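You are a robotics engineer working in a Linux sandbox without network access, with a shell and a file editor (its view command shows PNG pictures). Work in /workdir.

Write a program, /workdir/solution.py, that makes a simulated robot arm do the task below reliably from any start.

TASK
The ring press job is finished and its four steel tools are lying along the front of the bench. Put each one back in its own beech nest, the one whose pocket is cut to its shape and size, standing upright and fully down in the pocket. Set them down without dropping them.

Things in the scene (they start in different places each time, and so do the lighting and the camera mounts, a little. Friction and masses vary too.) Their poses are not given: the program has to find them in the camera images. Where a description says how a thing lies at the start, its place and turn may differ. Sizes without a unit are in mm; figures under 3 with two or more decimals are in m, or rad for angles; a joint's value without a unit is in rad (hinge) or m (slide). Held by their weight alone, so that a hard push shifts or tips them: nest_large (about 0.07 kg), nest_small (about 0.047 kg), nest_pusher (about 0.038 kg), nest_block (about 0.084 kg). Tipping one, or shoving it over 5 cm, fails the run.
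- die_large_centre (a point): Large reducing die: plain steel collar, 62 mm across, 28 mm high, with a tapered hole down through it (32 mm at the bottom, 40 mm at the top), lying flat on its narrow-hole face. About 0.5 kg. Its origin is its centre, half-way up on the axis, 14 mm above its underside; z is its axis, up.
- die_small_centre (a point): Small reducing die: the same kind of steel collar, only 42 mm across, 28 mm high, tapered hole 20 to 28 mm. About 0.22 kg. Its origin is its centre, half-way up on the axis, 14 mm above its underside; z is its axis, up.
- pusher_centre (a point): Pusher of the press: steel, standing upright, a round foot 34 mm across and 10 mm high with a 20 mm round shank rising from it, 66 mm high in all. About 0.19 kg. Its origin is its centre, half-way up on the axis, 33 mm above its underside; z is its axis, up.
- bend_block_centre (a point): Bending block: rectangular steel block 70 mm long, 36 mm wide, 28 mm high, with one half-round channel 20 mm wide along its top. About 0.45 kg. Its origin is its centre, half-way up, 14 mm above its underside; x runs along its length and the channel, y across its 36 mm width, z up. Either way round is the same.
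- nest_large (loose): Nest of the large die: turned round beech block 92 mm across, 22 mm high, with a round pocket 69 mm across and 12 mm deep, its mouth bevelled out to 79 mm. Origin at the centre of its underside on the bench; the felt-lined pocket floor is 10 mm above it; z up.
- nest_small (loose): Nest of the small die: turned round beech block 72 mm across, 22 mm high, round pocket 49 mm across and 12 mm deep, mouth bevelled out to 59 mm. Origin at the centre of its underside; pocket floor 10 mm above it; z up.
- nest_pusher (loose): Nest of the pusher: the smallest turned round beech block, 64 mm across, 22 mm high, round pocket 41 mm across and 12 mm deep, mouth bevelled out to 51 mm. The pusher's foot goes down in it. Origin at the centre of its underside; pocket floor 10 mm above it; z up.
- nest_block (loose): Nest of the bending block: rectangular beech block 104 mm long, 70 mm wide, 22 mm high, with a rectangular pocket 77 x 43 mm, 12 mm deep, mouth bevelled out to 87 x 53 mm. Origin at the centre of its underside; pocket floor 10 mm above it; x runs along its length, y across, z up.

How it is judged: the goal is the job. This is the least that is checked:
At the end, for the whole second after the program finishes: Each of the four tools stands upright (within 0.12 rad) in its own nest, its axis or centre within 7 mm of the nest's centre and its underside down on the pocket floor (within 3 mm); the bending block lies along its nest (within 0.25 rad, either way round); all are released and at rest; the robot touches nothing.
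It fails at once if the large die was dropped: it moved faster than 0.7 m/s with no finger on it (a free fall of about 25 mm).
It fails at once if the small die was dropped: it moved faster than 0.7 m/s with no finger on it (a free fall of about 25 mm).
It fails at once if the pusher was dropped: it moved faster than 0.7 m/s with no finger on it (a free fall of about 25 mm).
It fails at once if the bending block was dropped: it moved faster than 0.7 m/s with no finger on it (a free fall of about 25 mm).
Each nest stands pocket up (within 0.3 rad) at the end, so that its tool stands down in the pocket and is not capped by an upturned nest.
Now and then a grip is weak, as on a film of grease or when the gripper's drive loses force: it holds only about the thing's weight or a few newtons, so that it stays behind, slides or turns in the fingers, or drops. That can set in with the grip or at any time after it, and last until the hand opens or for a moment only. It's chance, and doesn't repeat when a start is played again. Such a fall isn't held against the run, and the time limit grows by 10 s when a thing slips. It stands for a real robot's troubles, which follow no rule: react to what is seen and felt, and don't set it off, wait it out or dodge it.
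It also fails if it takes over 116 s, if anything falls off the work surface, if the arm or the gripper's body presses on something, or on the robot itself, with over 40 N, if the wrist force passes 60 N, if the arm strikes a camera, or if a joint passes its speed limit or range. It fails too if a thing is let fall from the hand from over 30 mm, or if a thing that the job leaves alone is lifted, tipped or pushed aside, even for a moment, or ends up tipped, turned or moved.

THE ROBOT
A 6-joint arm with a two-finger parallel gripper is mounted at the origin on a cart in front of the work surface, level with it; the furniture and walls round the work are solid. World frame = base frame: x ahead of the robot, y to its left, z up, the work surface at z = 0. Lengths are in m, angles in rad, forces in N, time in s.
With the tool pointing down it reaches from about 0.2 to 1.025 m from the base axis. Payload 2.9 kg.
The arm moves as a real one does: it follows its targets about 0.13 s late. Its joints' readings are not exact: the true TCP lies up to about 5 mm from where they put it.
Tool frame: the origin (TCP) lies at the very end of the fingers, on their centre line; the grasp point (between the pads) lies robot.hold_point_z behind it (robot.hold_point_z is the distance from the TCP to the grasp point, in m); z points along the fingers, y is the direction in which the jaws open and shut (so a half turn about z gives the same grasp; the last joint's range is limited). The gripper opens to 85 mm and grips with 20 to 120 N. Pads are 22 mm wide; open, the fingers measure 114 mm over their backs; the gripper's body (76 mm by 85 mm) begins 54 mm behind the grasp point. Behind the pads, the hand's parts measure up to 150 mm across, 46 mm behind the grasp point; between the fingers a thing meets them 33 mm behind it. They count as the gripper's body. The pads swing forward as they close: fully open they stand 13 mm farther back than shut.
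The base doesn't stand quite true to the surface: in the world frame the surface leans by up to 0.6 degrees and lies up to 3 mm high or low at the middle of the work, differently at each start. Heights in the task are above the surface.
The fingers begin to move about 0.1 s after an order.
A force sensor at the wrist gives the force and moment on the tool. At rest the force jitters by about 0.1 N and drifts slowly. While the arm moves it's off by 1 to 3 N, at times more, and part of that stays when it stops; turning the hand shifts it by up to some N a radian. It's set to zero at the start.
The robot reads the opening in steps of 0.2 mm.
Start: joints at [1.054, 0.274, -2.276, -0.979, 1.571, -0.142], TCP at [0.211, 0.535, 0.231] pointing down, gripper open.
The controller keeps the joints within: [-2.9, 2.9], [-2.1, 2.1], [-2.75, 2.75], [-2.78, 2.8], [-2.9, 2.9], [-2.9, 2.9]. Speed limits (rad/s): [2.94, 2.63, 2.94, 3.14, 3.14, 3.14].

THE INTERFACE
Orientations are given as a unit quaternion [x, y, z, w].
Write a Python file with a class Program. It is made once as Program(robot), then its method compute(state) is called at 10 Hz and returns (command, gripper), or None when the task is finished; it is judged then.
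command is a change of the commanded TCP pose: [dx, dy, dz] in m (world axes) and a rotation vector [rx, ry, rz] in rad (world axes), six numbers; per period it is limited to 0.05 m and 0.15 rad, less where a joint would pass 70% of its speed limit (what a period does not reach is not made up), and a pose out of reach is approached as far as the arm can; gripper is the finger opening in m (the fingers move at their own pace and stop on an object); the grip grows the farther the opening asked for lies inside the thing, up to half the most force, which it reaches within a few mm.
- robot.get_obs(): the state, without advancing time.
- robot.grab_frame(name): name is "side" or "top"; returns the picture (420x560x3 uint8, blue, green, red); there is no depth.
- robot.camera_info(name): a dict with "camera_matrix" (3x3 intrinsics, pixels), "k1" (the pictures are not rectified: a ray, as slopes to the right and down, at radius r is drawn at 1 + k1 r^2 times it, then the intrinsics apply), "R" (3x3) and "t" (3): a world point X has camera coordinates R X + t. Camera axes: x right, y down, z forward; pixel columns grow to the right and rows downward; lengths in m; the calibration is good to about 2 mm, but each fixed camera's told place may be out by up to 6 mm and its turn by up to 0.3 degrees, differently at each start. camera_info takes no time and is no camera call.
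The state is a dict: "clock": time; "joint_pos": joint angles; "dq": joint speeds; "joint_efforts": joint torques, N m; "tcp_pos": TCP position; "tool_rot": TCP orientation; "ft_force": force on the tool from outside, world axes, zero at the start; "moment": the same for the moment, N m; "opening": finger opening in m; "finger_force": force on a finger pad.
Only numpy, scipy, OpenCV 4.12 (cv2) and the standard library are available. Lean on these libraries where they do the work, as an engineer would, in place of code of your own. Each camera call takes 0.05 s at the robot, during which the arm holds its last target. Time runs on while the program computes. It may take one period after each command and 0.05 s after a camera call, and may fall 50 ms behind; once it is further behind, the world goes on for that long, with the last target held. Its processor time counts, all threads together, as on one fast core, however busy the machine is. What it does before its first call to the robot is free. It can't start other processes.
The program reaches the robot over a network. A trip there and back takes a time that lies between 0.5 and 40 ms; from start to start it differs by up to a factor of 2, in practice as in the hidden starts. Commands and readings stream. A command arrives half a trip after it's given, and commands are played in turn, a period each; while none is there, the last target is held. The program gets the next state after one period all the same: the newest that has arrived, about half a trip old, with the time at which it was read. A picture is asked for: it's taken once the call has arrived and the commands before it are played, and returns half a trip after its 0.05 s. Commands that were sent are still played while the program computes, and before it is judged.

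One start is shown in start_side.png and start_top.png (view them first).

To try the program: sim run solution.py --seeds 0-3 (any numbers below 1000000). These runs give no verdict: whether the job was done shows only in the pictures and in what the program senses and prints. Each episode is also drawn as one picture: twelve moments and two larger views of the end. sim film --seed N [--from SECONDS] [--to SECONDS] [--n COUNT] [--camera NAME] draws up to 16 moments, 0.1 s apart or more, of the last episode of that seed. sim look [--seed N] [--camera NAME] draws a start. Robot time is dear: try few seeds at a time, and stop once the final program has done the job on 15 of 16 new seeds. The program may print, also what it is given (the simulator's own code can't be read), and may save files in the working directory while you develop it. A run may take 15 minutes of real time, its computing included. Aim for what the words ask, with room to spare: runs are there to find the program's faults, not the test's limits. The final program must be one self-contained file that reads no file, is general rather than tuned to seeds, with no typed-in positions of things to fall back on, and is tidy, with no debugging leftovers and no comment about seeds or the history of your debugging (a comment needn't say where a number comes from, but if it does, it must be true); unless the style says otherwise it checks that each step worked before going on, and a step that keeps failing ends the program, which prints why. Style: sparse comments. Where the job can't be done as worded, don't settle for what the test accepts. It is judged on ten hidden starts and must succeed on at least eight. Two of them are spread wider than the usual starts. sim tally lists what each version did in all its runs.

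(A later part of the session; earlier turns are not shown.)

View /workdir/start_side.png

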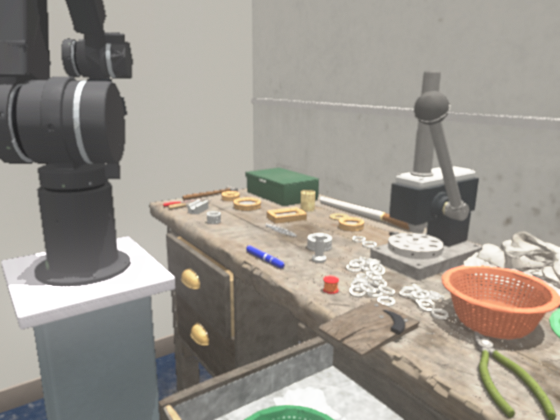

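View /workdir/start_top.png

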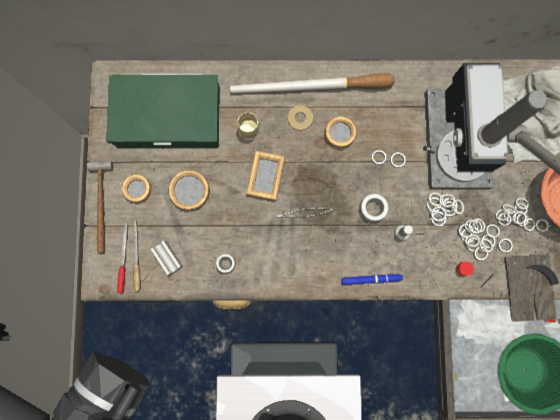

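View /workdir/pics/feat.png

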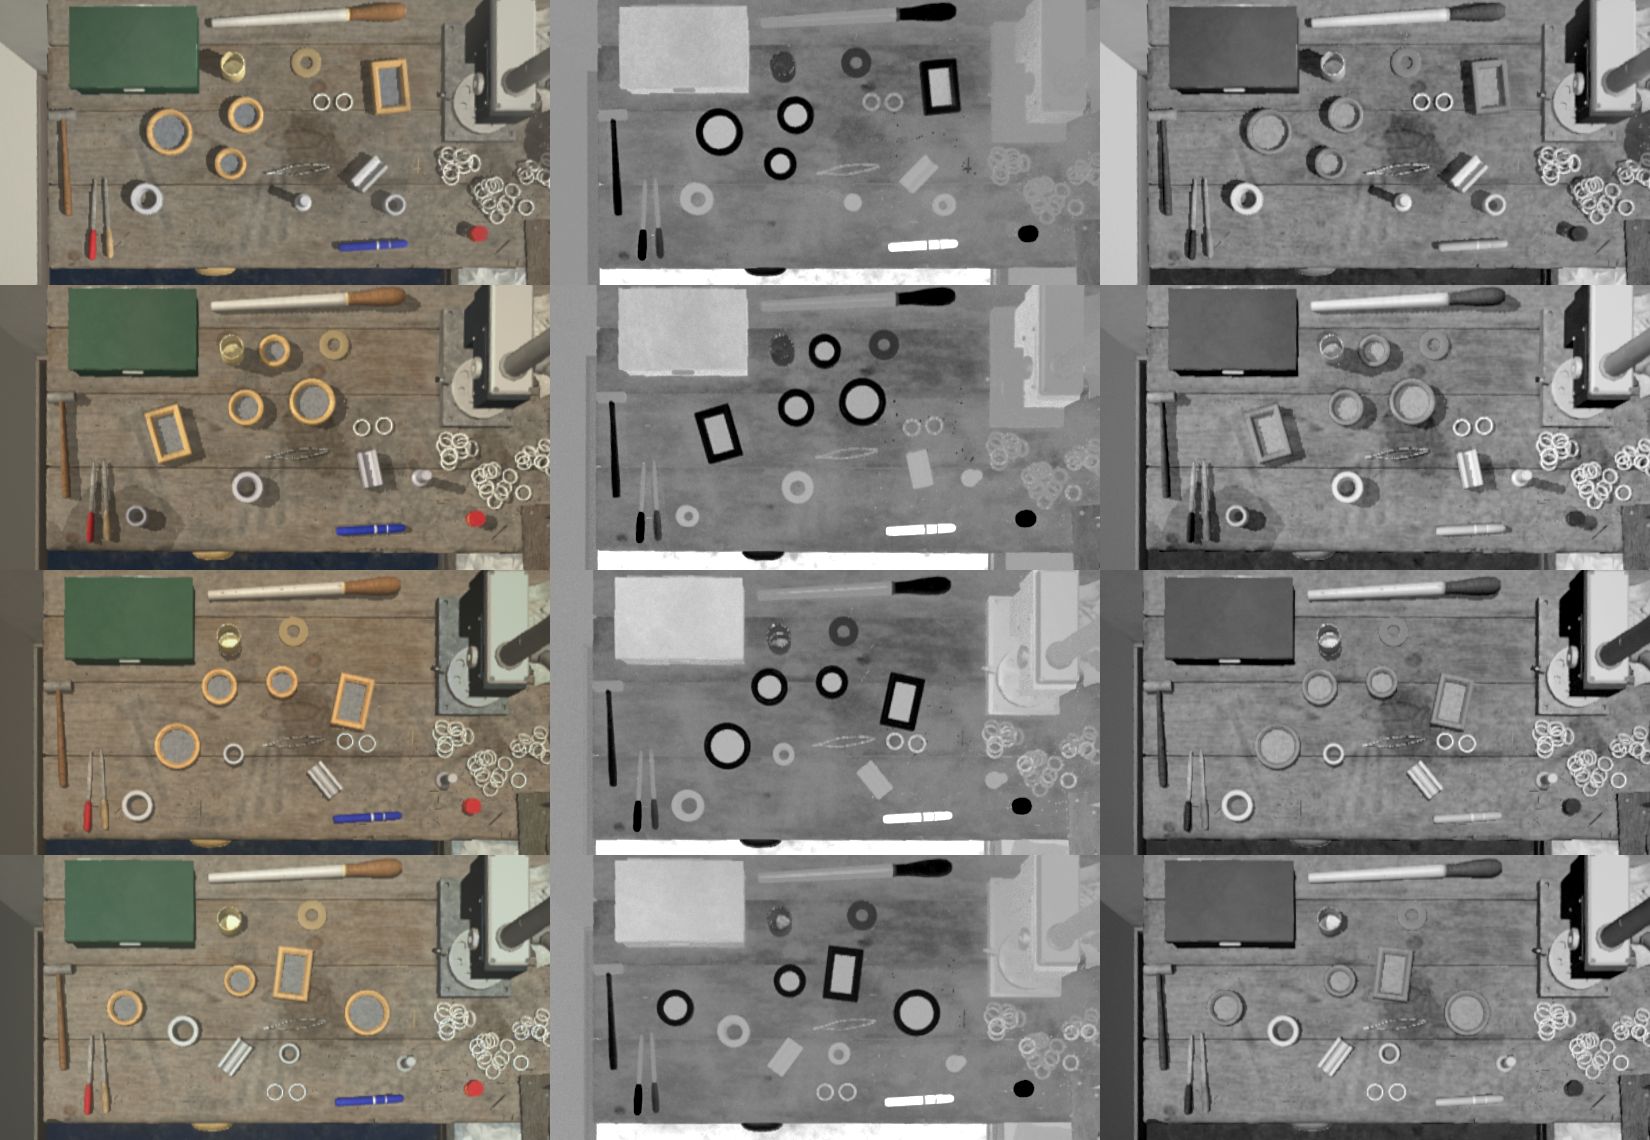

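```bash
cd /workdir; cat > dev/exp1.py <<'EOF'
import numpy as np, pickle
from scipy.spatial.transform import Rotation as Rot
def down(yaw): return Rot.from_euler('z',yaw)*Rot.from_euler('x',np.pi)
class Program:
    def __init__(self, robot):
        self.r = robot; self.g=self.main(); self.grip=.085; self.log=[]; self.shots=[]
    def compute(self, s):
        self.s=s; self.log.append(s)
        try: c=next(self.g)
        except StopIteration:
            pickle.dump((self.log,self.shots,{n:self.r.camera_info(n) for n in('top','side')}),open('/workdir/data/exp1.pkl','wb')); return None
        s['cmd']=self.p.copy()
        return c,self.grip
    def step(self,p,R):
        c=np.r_[p-self.p,(R*self.R.inv()).as_rotvec()]; self.p=p; self.R=R
        yield c
    def move(self,p,R,v=.3):
        p=np.array(p,float); p0=self.p; R0=self.R; w=(R*R0.inv()).as_rotvec()
        n=int(np.ceil(max(np.linalg.norm(p-p0)/v,np.linalg.norm(w)/1.1,.2)*15))
        for i in range(1,n+1):
            u=i/n; u=u*u*(3-2*u)
            yield from self.step(p0+(p-p0)*u,Rot.from_rotvec(w*u)*R0)
    def wait(self,n):
        for i in range(n): yield np.zeros(6)
    def shot(self):
        self.shots.append((self.r.grab_frame('top'),self.r.grab_frame('side'),self.r.get_obs()))
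    def main(self):
        self.p=self.s['tcp_pos'].copy(); self.R=Rot.from_quat(self.s['tool_rot'])
        self.shot(); self.grip=0
        for p,R in [((.5,.27,.1),down(0)),((.5,.27,.1),Rot.from_euler('y',-.55)*down(np.pi/2)),((.65,0,.1),Rot.from_euler('y',-.55)*down(np.pi/2)),((.65,0,.1),Rot.from_euler('y',-.55)*down(0)),
                    ((.48,-.2,.1),Rot.from_euler('y',-.55)*down(0)),((.43,-.07,.1),down(0))]:
            yield from self.move(p,R); yield from self.wait(4); self.shot()
        yield from self.move((.43,-.07,.015),down(0)); yield from self.wait(4)
        f0=self.s['ft_force'].copy()
        for i in range(50):
            if self.s['ft_force'][2]-f0[2]>3: break
            yield from self.step(self.p-[0,0,.0006],self.R)
        yield from self.wait(5); self.shot()
        yield from self.move((.43,-.07,.04),down(0)); self.grip=.085; yield from self.wait(12); self.shot()
EOF
sim run dev/exp1.py --seeds 0; python3 - <<'EOF'
import pickle,numpy as np,cv2
np.set_printoptions(precision=2,suppress=True,linewidth=200)
log,shots,info=pickle.load(open('/workdir/data/exp1.pkl','rb'))
for s in log[:-1]: print('%.2f'%s['clock'],s['cmd']*1e3,(s['tcp_pos']-s['cmd'])*1e3,s['ft_force'],s['moment']*1e3,'%.1f %.1f'%(s['opening']*1e3,s['finger_force']))
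cv2.imwrite('/workdir/pics/e1.png',np.vstack([np.hstack([s[0] for s in shots[i:i+3]]) for i in (1,4)]+[np.hstack([s[1] for s in shots[i:i+3]]) for i in (1,6)]))
EOF
```

View /workdir/pics/e1.png

```text
seed 0: ran (20.41 s)
  peaks (forces smoothed over 0.04 s; joint_speed as a share of its limit): {'wrist_N': 38.26, 'joint_speed': 0.65}
seed 0 drawn, picture: /workdir/pics/film_43_0.png
1 run
0.00 [212.26 533.   229.96] [-1.91  1.74  0.86] [0. 0. 0.] [-0.07 -1.03  0.62] 85.5 0.0
0.21 [217.73 528.   227.48] [-7.39  6.74  3.31] [-0.01  0.02  0.03] [5.02 3.1  0.49] 85.5 0.0
0.31 [226.4  520.08 223.57] [-15.37  14.49   7.34] [-1.03 -0.17 -0.48] [-20.62  51.34   4.57] 74.3 0.0
0.41 [237.87 509.59 218.39] [-21.31  23.48  13.65] [-0.91  0.58  0.68] [42.12 25.25 -4.58] 60.2 0.0
0.51 [251.79 496.87 212.1 ] [-27.2   28.39  17.2 ] [-0.91  0.69  0.18] [13.41 38.85  2.32] 45.3 0.0
0.61 [267.77 482.26 204.88] [-32.59  31.5   18.27] [-0.88  0.33  0.28] [ 1.97 23.63 24.25] 29.6 0.0
0.71 [285.45 466.11 196.9 ] [-36.96  34.75  18.82] [-1.28  0.01  0.16] [12.82 28.99  8.93] 13.5 0.0
0.81 [304.43 448.76 188.33] [-40.41  38.03  20.19] [-1.   -0.07 -0.17] [12.43 22.18  0.45] 0.4 0.0
0.91 [324.35 430.55 179.33] [-43.17  40.62  21.56] [-0.35 -0.3  -0.72] [ 5.47 14.51  2.68] 0.0 0.0
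1.01 [344.84 411.82 170.08] [-45.12  42.32  22.52] [ 0.42  0.43 -0.39] [12.68  4.77  7.99] 0.0 0.0
1.11 [365.51 392.93 160.74] [-46.25  43.19  22.96] [ 0.25  0.55 -0.46] [5.39 9.44 7.34] 0.0 0.0
1.21 [386.   374.2  151.49] [-46.47  43.29  23.  ] [ 0.95  0.78 -0.38] [  4.7   -7.53 -13.89] 0.0 0.0
1.31 [405.92 355.99 142.49] [-45.92  42.58  22.56] [-1.09  0.41 -0.58] [-1.61 -2.76  1.74] 0.0 0.0
1.41 [424.91 338.64 133.92] [-44.46  41.06  21.76] [ 0.22  0.73 -0.55] [  8.83 -12.81  -3.64] 0.0 0.0
1.51 [442.58 322.49 125.93] [-42.47  38.51  20.33] [ 1.35  0.14 -0.31] [ 10.84 -36.67  -6.07] 0.0 0.0
1.61 [458.56 307.88 118.72] [-41.58  34.02  17.27] [0.81 0.61 0.37] [-22.52 -39.6    6.04] 0.0 0.0
1.71 [472.48 295.16 112.43] [-39.81  29.08  13.96] [ 0.91 -0.35 -0.53] [-22.53 -20.08  -5.17] 0.0 0.0
1.81 [483.96 284.67 107.25] [-34.76  24.65  11.76] [ 0.49 -0.26 -0.69] [-46.58 -27.68  -0.87] 0.0 0.0
1.91 [492.62 276.75 103.33] [-28.6   19.54   9.28] [ 1.13 -0.97 -0.2 ] [-27.15 -33.53  -5.68] 0.0 0.0
2.01 [498.09 271.74 100.86] [-21.27  13.84   6.51] [ 0.79 -1.07 -0.31] [-39.4   -8.39  -0.46] 0.0 0.0
2.11 [500. 270. 100.] [-12.     7.99   3.83] [ 0.91 -0.54 -0.38] [-38.83 -35.77  -7.47] 0.0 0.0
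2.21 [500. 270. 100.] [-4.47  2.99  1.47] [-0.06 -0.63 -0.15] [-38.28 -34.97  -7.19] 0.0 0.0
2.31 [500. 270. 100.] [-1.18  0.61  0.3 ] [ 0.65 -0.34  0.  ] [-16.96 -34.71  -4.06] 0.0 0.0
2.41 [500. 270. 100.] [-0.59  0.35  0.23] [ 0.47 -0.51 -0.54] [-11.38  -9.66   3.91] 0.0 0.0
2.51 [500. 270. 100.] [-0.57  0.34  0.26] [ 0.33 -0.54 -0.47] [-24.14  -2.02 -11.5 ] 0.0 0.0
2.61 [500. 270. 100.] [-0.59  0.33  0.22] [ 0.56 -0.56 -0.48] [-23.28 -23.34 -11.22] 0.0 0.0
2.83 [500. 270. 100.] [0.25 0.64 0.7 ] [ 0.46 -0.62 -0.3 ] [-29.58 -19.26  -5.23] 0.0 0.0
2.92 [500. 270. 100.] [1.   0.56 1.43] [ 0.92 -0.58 -0.32] [-31.84 -14.82  -7.08] 0.0 0.0
3.02 [500. 270. 100.] [ 2.82 -0.78  2.08] [ 0.74 -1.2  -0.  ] [-26.96 -18.91   4.  ] 0.0 0.0
3.12 [500. 270. 100.] [ 4.57 -0.82  2.56] [ 0.67 -0.73 -0.66] [-36.46  18.26 -13.4 ] 0.0 0.0
3.23 [500. 270. 100.] [ 5.97 -0.1   3.2 ] [ 0.68 -1.    0.34] [-0.83  8.39 -6.87] 0.0 0.0
3.33 [500. 270. 100.] [5.91 0.03 3.29] [ 0.89 -0.92 -0.34] [ 3.63 38.69 -2.57] 0.0 0.0
3.42 [500. 270. 100.] [5.73 0.04 3.32] [ 0.23 -0.59 -0.07] [19.36 46.9  -5.67] 0.0 0.0
3.52 [500. 270. 100.] [5.73 0.16 3.42] [ 0.86 -0.14 -0.52] [61.37 66.83 -3.94] 0.0 0.0
3.62 [500. 270. 100.] [5.78 0.3  3.55] [ 0.29 -0.77 -0.87] [37.8  77.63 -3.87] 0.0 0.0
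3.73 [500. 270. 100.] [5.69 0.39 3.55] [-0.01 -0.33 -0.22] [ 56.19 101.38  11.88] 0.0 0.0
3.83 [500. 270. 100.] [5.57 0.43 3.55] [ 0.96 -0.28  0.03] [ 52.48 120.28   3.09] 0.0 0.0
3.92 [500. 270. 100.] [5.49 0.47 3.5 ] [-0.09  0.31 -0.28] [ 82.54 162.58  13.26] 0.0 0.0
4.03 [500. 270. 100.] [5.29 0.52 3.37] [0.16 0.73 0.05] [ 94.47 181.83   2.09] 0.0 0.0
4.12 [500. 270. 100.] [5.06 0.48 3.11] [ 0.43 -0.81 -0.18] [ 66.64 205.01  -6.28] 0.0 0.0
4.22 [500. 270. 100.] [4.82 0.42 2.77] [ 0.62 -0.48  0.23] [ 74.08 225.1    1.82] 0.0 0.0
4.33 [500. 270. 100.] [4.55 0.34 2.39] [-0.61  0.25 -0.25] [ 79.8  278.44  10.83] 0.0 0.0
4.42 [500. 270. 100.] [4.3  0.25 2.03] [-0.32  0.33 -0.18] [ 54.51 301.8    1.68] 0.0 0.0
4.53 [500. 270. 100.] [3.95 0.05 1.69] [ 0.12  0.48 -0.04] [ 45.25 319.22  16.68] 0.0 0.0
4.62 [500. 270. 100.] [ 2.99 -0.43  1.31] [ 0.01 -0.16 -0.13] [ 49.04 343.17  -5.92] 0.0 0.0
4.72 [500. 270. 100.] [ 1.45 -0.31  0.8 ] [-0.2   0.17 -0.16] [ 35.59 355.28   6.84] 0.0 0.0
4.83 [500. 270. 100.] [-0.21  0.11  0.15] [-0.22  0.18 -0.55] [ 37.39 357.38   4.98] 0.0 0.0
4.92 [500. 270. 100.] [-0.97 -0.12 -0.28] [-0.26  0.34 -0.21] [ 20.84 361.23  16.49] 0.0 0.0
5.03 [500. 270. 100.] [-0.87 -0.09 -0.39] [-0.49  0.04 -0.35] [  6.25 390.86   9.45] 0.0 0.0
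5.12 [500. 270. 100.] [-0.68  0.28 -0.4 ] [-0.81 -0.01 -0.42] [-14.72 393.53  -8.23] 0.0 0.0
5.22 [500. 270. 100.] [-0.29  0.26  0.1 ] [-0.44 -0.16  0.12] [  6.19 394.81  14.2 ] 0.0 0.0
5.33 [500. 270. 100.] [-0.12  0.21  0.25] [-0.46 -0.02 -0.22] [ 13.42 384.24   3.81] 0.0 0.0
5.42 [501.68 266.97 100.  ] [-1.72  3.22  0.26] [-0.53 -0.06 -0.08] [  3.13 374.72  -4.66] 0.0 0.0
5.64 [506.45 258.4  100.  ] [-6.28 11.65  0.3 ] [-0.75  0.21 -0.28] [  7.92 402.75   9.02] 0.0 0.0
5.74 [513.84 245.08 100.  ] [-12.28  23.09   0.96] [-0.43  0.48  0.17] [ 46.75 408.54  30.59] 0.0 0.0
5.84 [523.44 227.81 100.  ] [-17.86  33.85   1.84] [-0.22  0.58 -0.28] [ 37.24 388.88  15.07] 0.0 0.0
5.94 [534.79 207.38 100.  ] [-22.69  42.1    1.45] [-0.04  0.59 -0.05] [ 14.41 390.25   7.65] 0.0 0.0
6.04 [547.46 184.57 100.  ] [-26.32  48.5    0.8 ] [-0.28  0.33  0.16] [ 23.41 409.24  35.11] 0.0 0.0
6.14 [561.01 160.18 100.  ] [-29.12  53.3    0.48] [-0.96  0.78  0.22] [ 25.76 378.51  24.52] 0.0 0.0
6.24 [575. 135. 100.] [-30.88  56.29   0.51] [-1.29  0.38 -0.2 ] [ 13.63 390.25  21.55] 0.0 0.0
6.34 [588.99 109.82 100.  ] [-31.76  57.42   1.06] [-0.91  0.1   0.68] [ 23.76 366.66   7.63] 0.0 0.0
6.44 [602.54  85.43 100.  ] [-32.71  56.62  -2.23] [-0.89  0.35 -1.05] [  7.92 387.75  20.89] 0.0 0.0
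6.54 [615.21  62.62 100.  ] [-32.4   54.07  -4.77] [-1.25 -0.47 -0.33] [  9.14 387.78  -7.98] 0.0 0.0
6.64 [626.56  42.19 100.  ] [-30.17  49.77  -4.97] [-0.16 -0.09 -0.11] [  3.01 386.97 -11.41] 0.0 0.0
6.74 [636.16  24.92 100.  ] [-26.71  43.68  -4.55] [-0.71 -0.13  0.26] [ 10.73 389.44  -4.63] 0.0 0.0
6.84 [643.55  11.6  100.  ] [-22.26  35.73  -4.25] [ 0.05 -0.37  0.09] [  1.95 394.93 -17.91] 0.0 0.0
6.94 [648.32   3.03 100.  ] [-16.84  25.93  -4.05] [-0.37 -0.17  0.13] [-18.3  371.13 -11.71] 0.0 0.0
7.04 [650.   0. 100.] [-10.3   14.51  -3.89] [-0.29 -0.61 -0.02] [-26.61 392.27  -9.15] 0.0 0.0
7.14 [650.   0. 100.] [-4.05  5.   -2.13] [-0.27  0.06  0.46] [ -8.34 365.62 -13.14] 0.0 0.0
7.24 [650.   0. 100.] [-0.76  0.76 -0.27] [ 0.24  0.12 -0.68] [-18.98 351.87  -1.01] 0.0 0.0
7.34 [650.   0. 100.] [-0.14  0.36  0.24] [-0.18 -0.05 -0.44] [ -8.53 388.9   -6.46] 0.0 0.0
7.44 [650.   0. 100.] [-0.14  0.36  0.06] [-0.35  0.01 -0.61] [ -5.52 376.59  11.16] 0.0 0.0
7.54 [650.   0. 100.] [-0.16  0.4  -0.08] [-0.04  0.31 -0.44] [  3.4  378.16  -0.5 ] 0.0 0.0
7.76 [650.   0. 100.] [-0.16  0.39 -0.16] [ 0.    0.26 -0.56] [ 24.93 367.06  15.31] 0.0 0.0
7.86 [650.   0. 100.] [-0.1   0.39  0.06] [ 0.15  0.12 -0.19] [ 26.97 352.62   4.24] 0.0 0.0
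7.96 [650.   0. 100.] [0.13 0.35 0.71] [-0.59  0.14 -0.28] [ 12.11 387.19  13.69] 0.0 0.0
8.06 [650.   0. 100.] [0.17 0.35 0.86] [-0.11  0.46 -0.44] [ 23.75 378.07  -1.24] 0.0 0.0
8.16 [650.   0. 100.] [0.18 0.34 0.86] [-0.55  0.09 -0.28] [  4.87 378.64   5.2 ] 0.0 0.0
8.26 [650.   0. 100.] [0.17 0.36 0.83] [ 0.   -0.03 -0.15] [ -6.31 375.68  -5.45] 0.0 0.0
8.36 [650.   0. 100.] [0.15 0.38 0.81] [-0.36 -0.67 -0.08] [ -1.52 369.94  -0.22] 0.0 0.0
8.46 [650.   0. 100.] [0.16 0.39 0.84] [-0.3   0.21  0.1 ] [ -1.05 377.68   4.31] 0.0 0.0
8.56 [650.   0. 100.] [0.18 0.33 0.85] [-0.25  0.08  0.07] [ 22.41 373.9   -7.26] 0.0 0.0
8.66 [650.   0. 100.] [0.17 0.36 0.84] [-0.17 -0.72 -0.43] [  6.82 397.91   6.59] 0.0 0.0
8.76 [650.   0. 100.] [0.15 0.37 0.84] [ 0.98  0.33 -0.07] [  8.9  366.67  -2.09] 0.0 0.0
8.86 [650.   0. 100.] [0.17 0.36 0.86] [-0.14  0.01 -0.33] [ 11.72 350.3   -4.55] 0.0 0.0
8.96 [650.   0. 100.] [0.16 0.37 0.81] [-0.19 -0.78  0.12] [  9.33 359.81  -8.51] 0.0 0.0
9.06 [650.   0. 100.] [0.18 0.39 0.85] [-0.52 -0.35  0.26] [  8.85 367.81  -1.71] 0.0 0.0
9.16 [650.   0. 100.] [0.18 0.38 0.85] [0.63 0.07 0.38] [  7.08 347.28 -11.61] 0.0 0.0
9.26 [650.   0. 100.] [0.18 0.38 0.86] [ 0.38 -0.26  0.65] [  9.57 348.84 -17.39] 0.0 0.0
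9.36 [650.   0. 100.] [0.16 0.36 0.86] [0.86 0.25 0.1 ] [  2.99 349.87  -8.46] 0.0 0.0
9.46 [650.   0. 100.] [0.18 0.37 0.85] [ 0.36 -0.72  0.6 ] [  6.38 338.06 -38.73] 0.0 0.0
9.56 [650.   0. 100.] [0.16 0.35 0.82] [ 0.49 -0.5   0.21] [-17.93 360.97   0.53] 0.0 0.0
9.66 [650.   0. 100.] [0.17 0.37 0.86] [ 0.58 -1.17  0.57] [-29.89 356.37 -18.02] 0.0 0.0
9.76 [650.   0. 100.] [0.17 0.36 0.84] [ 0.65 -0.74  0.33] [-19.72 350.65 -10.83] 0.0 0.0
9.86 [650.   0. 100.] [0.17 0.39 0.84] [ 0.27 -0.56  0.5 ] [-14.26 343.84 -19.73] 0.0 0.0
9.96 [650.   0. 100.] [0.15 0.37 0.84] [ 0.33 -0.93  0.64] [-15.98 337.59 -33.69] 0.0 0.0
10.06 [650.   0. 100.] [0.18 0.35 0.87] [ 0.46 -0.57  0.61] [-12.13 336.48 -12.9 ] 0.0 0.0
10.16 [650.   0. 100.] [0.25 0.36 0.93] [ 0.33 -0.52  0.58] [-15.4  341.29 -16.56] 0.0 0.0
10.26 [647.52  -2.92 100.  ] [3.13 3.18 1.1 ] [ 0.25 -0.77  0.44] [-19.98 342.06 -16.77] 0.0 0.0
10.47 [640.58 -11.08 100.  ] [10.15 11.34  1.16] [ 0.55 -0.77  0.61] [-18.74 344.79 -32.74] 0.0 0.0
10.57 [629.93 -23.62 100.  ] [21.1  22.23  3.16] [ 1.02 -0.29  0.37] [ 39.87 331.31   5.02] 0.0 0.0
10.67 [616.3  -39.65 100.  ] [31.1  31.51  6.35] [ 1.99 -0.31  1.61] [ 38.71 277.95  -0.48] 0.0 0.0
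10.77 [600.44 -58.31 100.  ] [35.66 38.56  5.46] [ 0.21 -0.53  0.76] [ 23.2  327.46  13.73] 0.0 0.0
10.87 [583.09 -78.72 100.  ] [38.94 43.66  3.69] [-0.04 -0.86  0.18] [ 10.95 340.32  -5.63] 0.0 0.0
10.97 [ 565. -100.  100.] [41.93 46.84  3.32] [ 1.26 -0.11  0.15] [  9.16 333.55 -18.01] 0.0 0.0
11.07 [ 546.91 -121.28  100.  ] [43.18 48.08  3.15] [ 1.03 -0.37 -0.26] [  9.03 351.74   1.57] 0.0 0.0
11.17 [ 529.56 -141.69  100.  ] [42.5  47.36  2.83] [-0.44 -0.13 -0.04] [ -2.92 367.12  -2.43] 0.0 0.0
11.27 [ 513.7  -160.35  100.  ] [40.1  44.67  2.48] [-0.03 -0.57  0.84] [-12.25 359.52  -1.97] 0.0 0.0
11.37 [ 500.07 -176.38  100.  ] [35.93 39.95  2.07] [ 0.2  -1.28  0.51] [-14.96 335.28 -15.86] 0.0 0.0
11.47 [ 489.42 -188.92  100.  ] [30.05 33.19  1.75] [ 0.07 -1.07 -0.78] [-16.05 360.17 -23.29] 0.0 0.0
11.57 [ 482.48 -197.08  100.  ] [22.45 24.43  1.52] [ 0.01 -0.73  0.05] [-17.08 368.36 -19.39] 0.0 0.0
11.67 [ 480. -200.  100.] [13.17 13.61  1.42] [ 0.21 -1.53  0.56] [-28.81 369.63 -35.89] 0.0 0.0
11.77 [ 480. -200.  100.] [4.95 3.98 1.45] [-0.1  -1.47  0.4 ] [-29.49 381.46 -35.29] 0.0 0.0
11.87 [ 480. -200.  100.] [ 1.04 -0.3   1.34] [-0.13 -1.08  0.11] [-33.56 380.39 -30.62] 0.0 0.0
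11.97 [ 480. -200.  100.] [ 0.43 -0.59  1.14] [ 1.06 -0.31  0.14] [  8.1  350.39 -13.48] 0.0 0.0
12.07 [ 480. -200.  100.] [ 0.42 -0.44  1.01] [ 1.07 -0.75  0.14] [ -9.46 339.48 -35.31] 0.0 0.0
12.17 [ 477.85 -194.41  100.  ] [ 2.55 -5.92  0.84] [ 0.87 -0.59  0.11] [-13.09 336.3  -28.74] 0.0 0.0
12.38 [ 472.19 -179.69  100.  ] [  7.9  -20.29   0.59] [ 0.52 -1.04  0.25] [-34.11 329.04 -49.96] 0.0 0.0
12.47 [ 464.18 -158.87  100.  ] [ 13.28 -36.51  -2.19] [ 0.23 -1.19  1.05] [-64.41 315.09 -49.56] 0.0 0.0
12.57 [ 455. -135.  100.] [ 16.26 -48.41  -6.93] [ 0.51 -0.55 -0.01] [-51.2  320.84 -54.07] 0.0 0.0
12.68 [ 445.82 -111.13  100.  ] [ 17.8  -52.9   -8.26] [-0.06 -1.51  0.19] [-54.78 258.95 -25.89] 0.0 0.0
12.78 [437.81 -90.31 100.  ] [ 16.79 -50.04  -9.3 ] [ 0.42 -0.49 -0.12] [-26.76 188.08  -8.65] 0.0 0.0
12.88 [432.15 -75.59 100.  ] [ 15.27 -40.95  -9.94] [ 0.11 -0.32 -0.49] [-18.6  139.55  -9.44] 0.0 0.0
12.97 [430. -70. 100.] [ 11.24 -25.15  -5.98] [ 1.83 -0.76  0.54] [  6.37  14.06 -20.3 ] 0.0 0.0
13.07 [430. -70. 100.] [ 4.8  -8.41 -2.1 ] [ 1.06  0.67 -0.16] [65.6  36.05 -8.27] 0.0 0.0
13.18 [430. -70. 100.] [ 3.54 -0.43  1.19] [0.68 0.23 0.45] [ 51.25 -20.95  -5.78] 0.0 0.0
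13.28 [430. -70. 100.] [2.6  1.27 0.41] [ 0.28 -0.54 -1.54] [ 1.75 -0.94 -9.96] 0.0 0.0
13.38 [430. -70. 100.] [ 2.24  0.77 -0.87] [ 0.27 -0.55 -0.21] [-24.58 -10.53  -5.6 ] 0.0 0.0
13.47 [430.   -70.    91.16] [3.32 0.17 7.9 ] [-0.04 -0.47  0.04] [-7.31 -0.18 -6.73] 0.0 0.0
13.68 [430.   -70.    70.08] [ 4.21 -0.42 28.59] [ 0.52 -0.56  0.19] [-24.92  -2.63   2.39] 0.0 0.0
13.78 [430.   -70.    44.92] [ 6.19 -1.16 50.74] [ 0.53 -0.51  1.64] [  8.97 -20.11 -19.19] 0.0 0.0
13.88 [430.   -70.    23.84] [ 7.99 -1.83 57.8 ] [ 0.1  -0.96  1.18] [  7.88 -16.81 -14.54] 0.0 0.0
13.98 [430. -70.  15.] [ 6.28 -1.19 40.6 ] [ 0.25 -0.61  1.47] [-20.89 -28.45  -4.19] 0.0 0.0
14.08 [430. -70.  15.] [ 2.92 -0.02 13.52] [ 0.44 -0.2   0.17] [-13.33 -23.26   4.78] 0.0 0.0
14.18 [430. -70.  15.] [ 0.48  0.9  -3.29] [ 0.33 -0.51 -1.11] [-37.81 -19.77 -16.67] 0.0 0.0
14.28 [430. -70.  15.] [ 1.16  0.64 -5.68] [ 0.8  -0.7   0.69] [-23.25 -38.1  -15.27] 0.0 0.0
14.38 [430. -70.  15.] [ 2.69  0.07 -3.78] [ 0.54 -1.01 -0.13] [-3.35 -7.95 -4.02] 0.0 0.0
14.48 [430.  -70.   14.4] [ 4.06 -0.42 -1.24] [ 0.55 -0.67  0.1 ] [-18.23 -20.39 -15.8 ] 0.0 0.0
14.58 [430.  -70.   13.8] [ 4.83 -0.65  0.41] [ 0.6  -0.63 -0.4 ] [-26.75 -16.93 -14.68] 0.0 0.0
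14.68 [430.  -70.   13.2] [ 5.17 -0.87  1.43] [ 0.46 -0.41 -0.5 ] [ -4.68 -17.7   -3.17] 0.0 0.0
14.78 [430.  -70.   12.6] [ 5.51 -1.2   2.49] [ 0.5  -0.53 -0.25] [-10.95 -16.46  -4.13] 0.0 0.0
14.88 [430. -70.  12.] [ 6.   -1.4   3.55] [ 0.47 -0.88 -0.48] [-30.18  -7.07 -14.57] 0.0 0.0
14.98 [430.  -70.   11.4] [ 6.8  -1.67  4.02] [ 0.46 -0.53 -0.2 ] [-26.91 -20.67 -13.6 ] 0.0 0.0
15.08 [430.  -70.   10.8] [ 6.38 -1.52  2.92] [ 0.29 -0.39  0.08] [-17.48 -14.54  -6.32] 0.0 0.0
15.18 [430.  -70.   10.2] [ 5.49 -1.21  1.66] [ 0.35 -0.48  0.01] [-23.65   0.91 -15.04] 0.0 0.0
15.28 [430.  -70.    9.6] [ 5.03 -1.05  1.03] [ 0.67 -0.7   0.  ] [-18.29 -32.78   0.29] 0.0 0.0
15.38 [430. -70.   9.] [ 4.95 -1.01  0.87] [ 0.45 -0.99 -0.11] [-23.   -23.73 -15.8 ] 0.0 0.0
15.48 [430.  -70.    8.4] [ 4.97 -1.04  0.87] [ 0.24 -0.73  0.05] [-29.63   3.65  -7.65] 0.0 0.0
15.58 [430.  -70.    7.8] [ 4.93 -1.01  0.83] [ 0.66 -1.02 -0.15] [-32.4  -17.1  -10.04] 0.0 0.0
15.68 [430.  -70.    7.2] [ 4.9  -1.01  0.78] [ 1.17 -0.65 -0.2 ] [ -7.47 -13.99  -1.43] 0.0 0.0
15.78 [430.  -70.    6.6] [ 4.94 -0.99  0.78] [ 1.05 -0.45 -0.2 ] [  0.8  -20.71 -12.2 ] 0.0 0.0
15.88 [430. -70.   6.] [ 4.9  -1.    0.76] [ 0.74 -0.47 -0.15] [-14.45 -21.05   6.42] 0.0 0.0
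15.98 [430.  -70.    5.4] [ 4.9  -1.03  0.76] [ 0.69 -0.17 -0.15] [ -2.26 -22.16  -3.26] 0.0 0.0
16.08 [430.  -70.    4.8] [ 4.89 -1.01  0.76] [ 0.75 -0.45 -0.11] [-0.16 -0.12 -6.75] 0.0 0.0
16.18 [430.  -70.    4.2] [ 4.89 -0.98  0.76] [ 0.57 -0.51 -0.07] [ -7.   -19.54 -14.6 ] 0.0 0.0
16.28 [430.  -70.    3.6] [ 4.88 -0.99  0.76] [ 0.4  -0.42 -0.03] [-14.43 -14.44  -5.09] 0.0 0.0
16.38 [430. -70.   3.] [ 4.89 -1.01  0.74] [ 0.2  -0.59  0.16] [ 9.02  2.09 -2.32] 0.0 0.0
16.48 [430.  -70.    2.4] [ 4.9  -1.02  0.76] [ 0.73 -0.53 -0.07] [ -4.28 -17.81  -5.02] 0.0 0.0
16.58 [430.  -70.    1.8] [ 4.89 -1.    0.72] [ 0.66 -0.44 -0.04] [ -1.13 -19.93  16.79] 0.0 0.0
16.68 [430.  -70.    1.2] [ 4.9  -1.01  0.76] [ 0.35 -0.31 -0.17] [  2.52 -10.76  -4.03] 0.0 0.0
16.78 [430.  -70.    0.6] [ 4.92 -1.    0.74] [ 0.49 -0.46 -0.24] [-1.65 -5.32 -9.69] 0.0 0.0
16.88 [430.  -70.    0.6] [ 4.97 -1.01  0.36] [-7.75  1.9  15.4 ] [ 483.84 1693.23  -14.98] 0.0 7.7
16.98 [430.  -70.    0.6] [ 5.03 -1.07  0.3 ] [-14.21   3.32  29.89] [ 746.79 2935.28   -8.82] 0.0 14.9
17.08 [430.  -70.    0.6] [ 5.08 -1.07  0.3 ] [-16.82   3.86  33.82] [ 890.53 3413.15   -4.98] 0.0 16.9
17.18 [430.  -70.    0.6] [ 5.06 -1.04  0.3 ] [-16.98   3.84  33.59] [ 893.   3433.06    0.63] 0.0 16.8
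17.28 [430.  -70.    0.6] [ 5.05 -1.06  0.29] [-16.93   4.01  33.62] [ 894.   3450.67  -16.15] 0.0 16.8
17.38 [430.   -70.    10.81] [ 5.06 -1.06 -9.94] [-16.85   3.86  33.63] [ 887.03 3453.26   -7.48] 0.0 16.8
17.59 [430.   -70.    29.79] [  5.02  -1.05 -28.9 ] [-17.16   4.1   32.17] [ 904.2  3465.77  -11.84] 0.0 16.2
17.69 [430. -70.  40.] [  4.89  -1.01 -37.64] [ 0.13 -0.23 -1.62] [ -4.57 -14.68  -4.23] 0.0 0.0
17.79 [430. -70.  40.] [  5.4   -1.2  -24.94] [ 0.56 -0.88 -0.48] [ -2.39 -21.66  -5.05] 0.0 0.0
17.89 [430. -70.  40.] [ 7.67 -1.98 -7.35] [1.17 0.45 0.68] [-20.5  -22.75  -0.54] 0.0 0.0
17.99 [430. -70.  40.] [ 9.07 -2.52  0.27] [ 0.77 -0.55  1.24] [-12.64 -27.03 -13.6 ] 12.0 0.0
18.09 [430. -70.  40.] [ 7.58 -1.99 -0.62] [ 0.54 -0.62  0.26] [-12.74  -1.51 -17.9 ] 27.0 0.0
18.19 [430. -70.  40.] [ 6.31 -1.53 -1.13] [ 0.41 -0.9  -0.26] [ -6.93   3.87 -11.42] 42.1 0.0
18.29 [430. -70.  40.] [ 5.3  -1.15 -1.48] [ 0.87 -0.77 -0.18] [-14.68 -15.27  -5.81] 56.9 0.0
18.39 [430. -70.  40.] [ 4.77 -0.96 -1.65] [ 0.72 -1.04 -0.05] [-33.23 -14.64   2.67] 71.1 0.0
18.49 [430. -70.  40.] [ 4.54 -0.85 -1.76] [ 0.82 -0.95  0.27] [-29.99 -24.75  -8.66] 83.9 0.0
18.59 [430. -70.  40.] [ 4.38 -0.8  -1.81] [ 0.74 -0.9   0.19] [-31.7  -25.83 -14.35] 85.0 0.0
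18.69 [430. -70.  40.] [ 4.26 -0.75 -1.85] [ 0.65 -0.88 -0.07] [-41.44 -29.12   3.44] 85.0 0.0
18.79 [430. -70.  40.] [ 4.18 -0.74 -1.89] [ 0.75 -0.9  -0.07] [-42.84  -9.57  -8.83] 85.0 0.0
18.89 [430. -70.  40.] [ 4.35 -0.77 -1.56] [ 1.   -1.05 -0.03] [-38.5  -26.26 -24.35] 85.0 0.0
```

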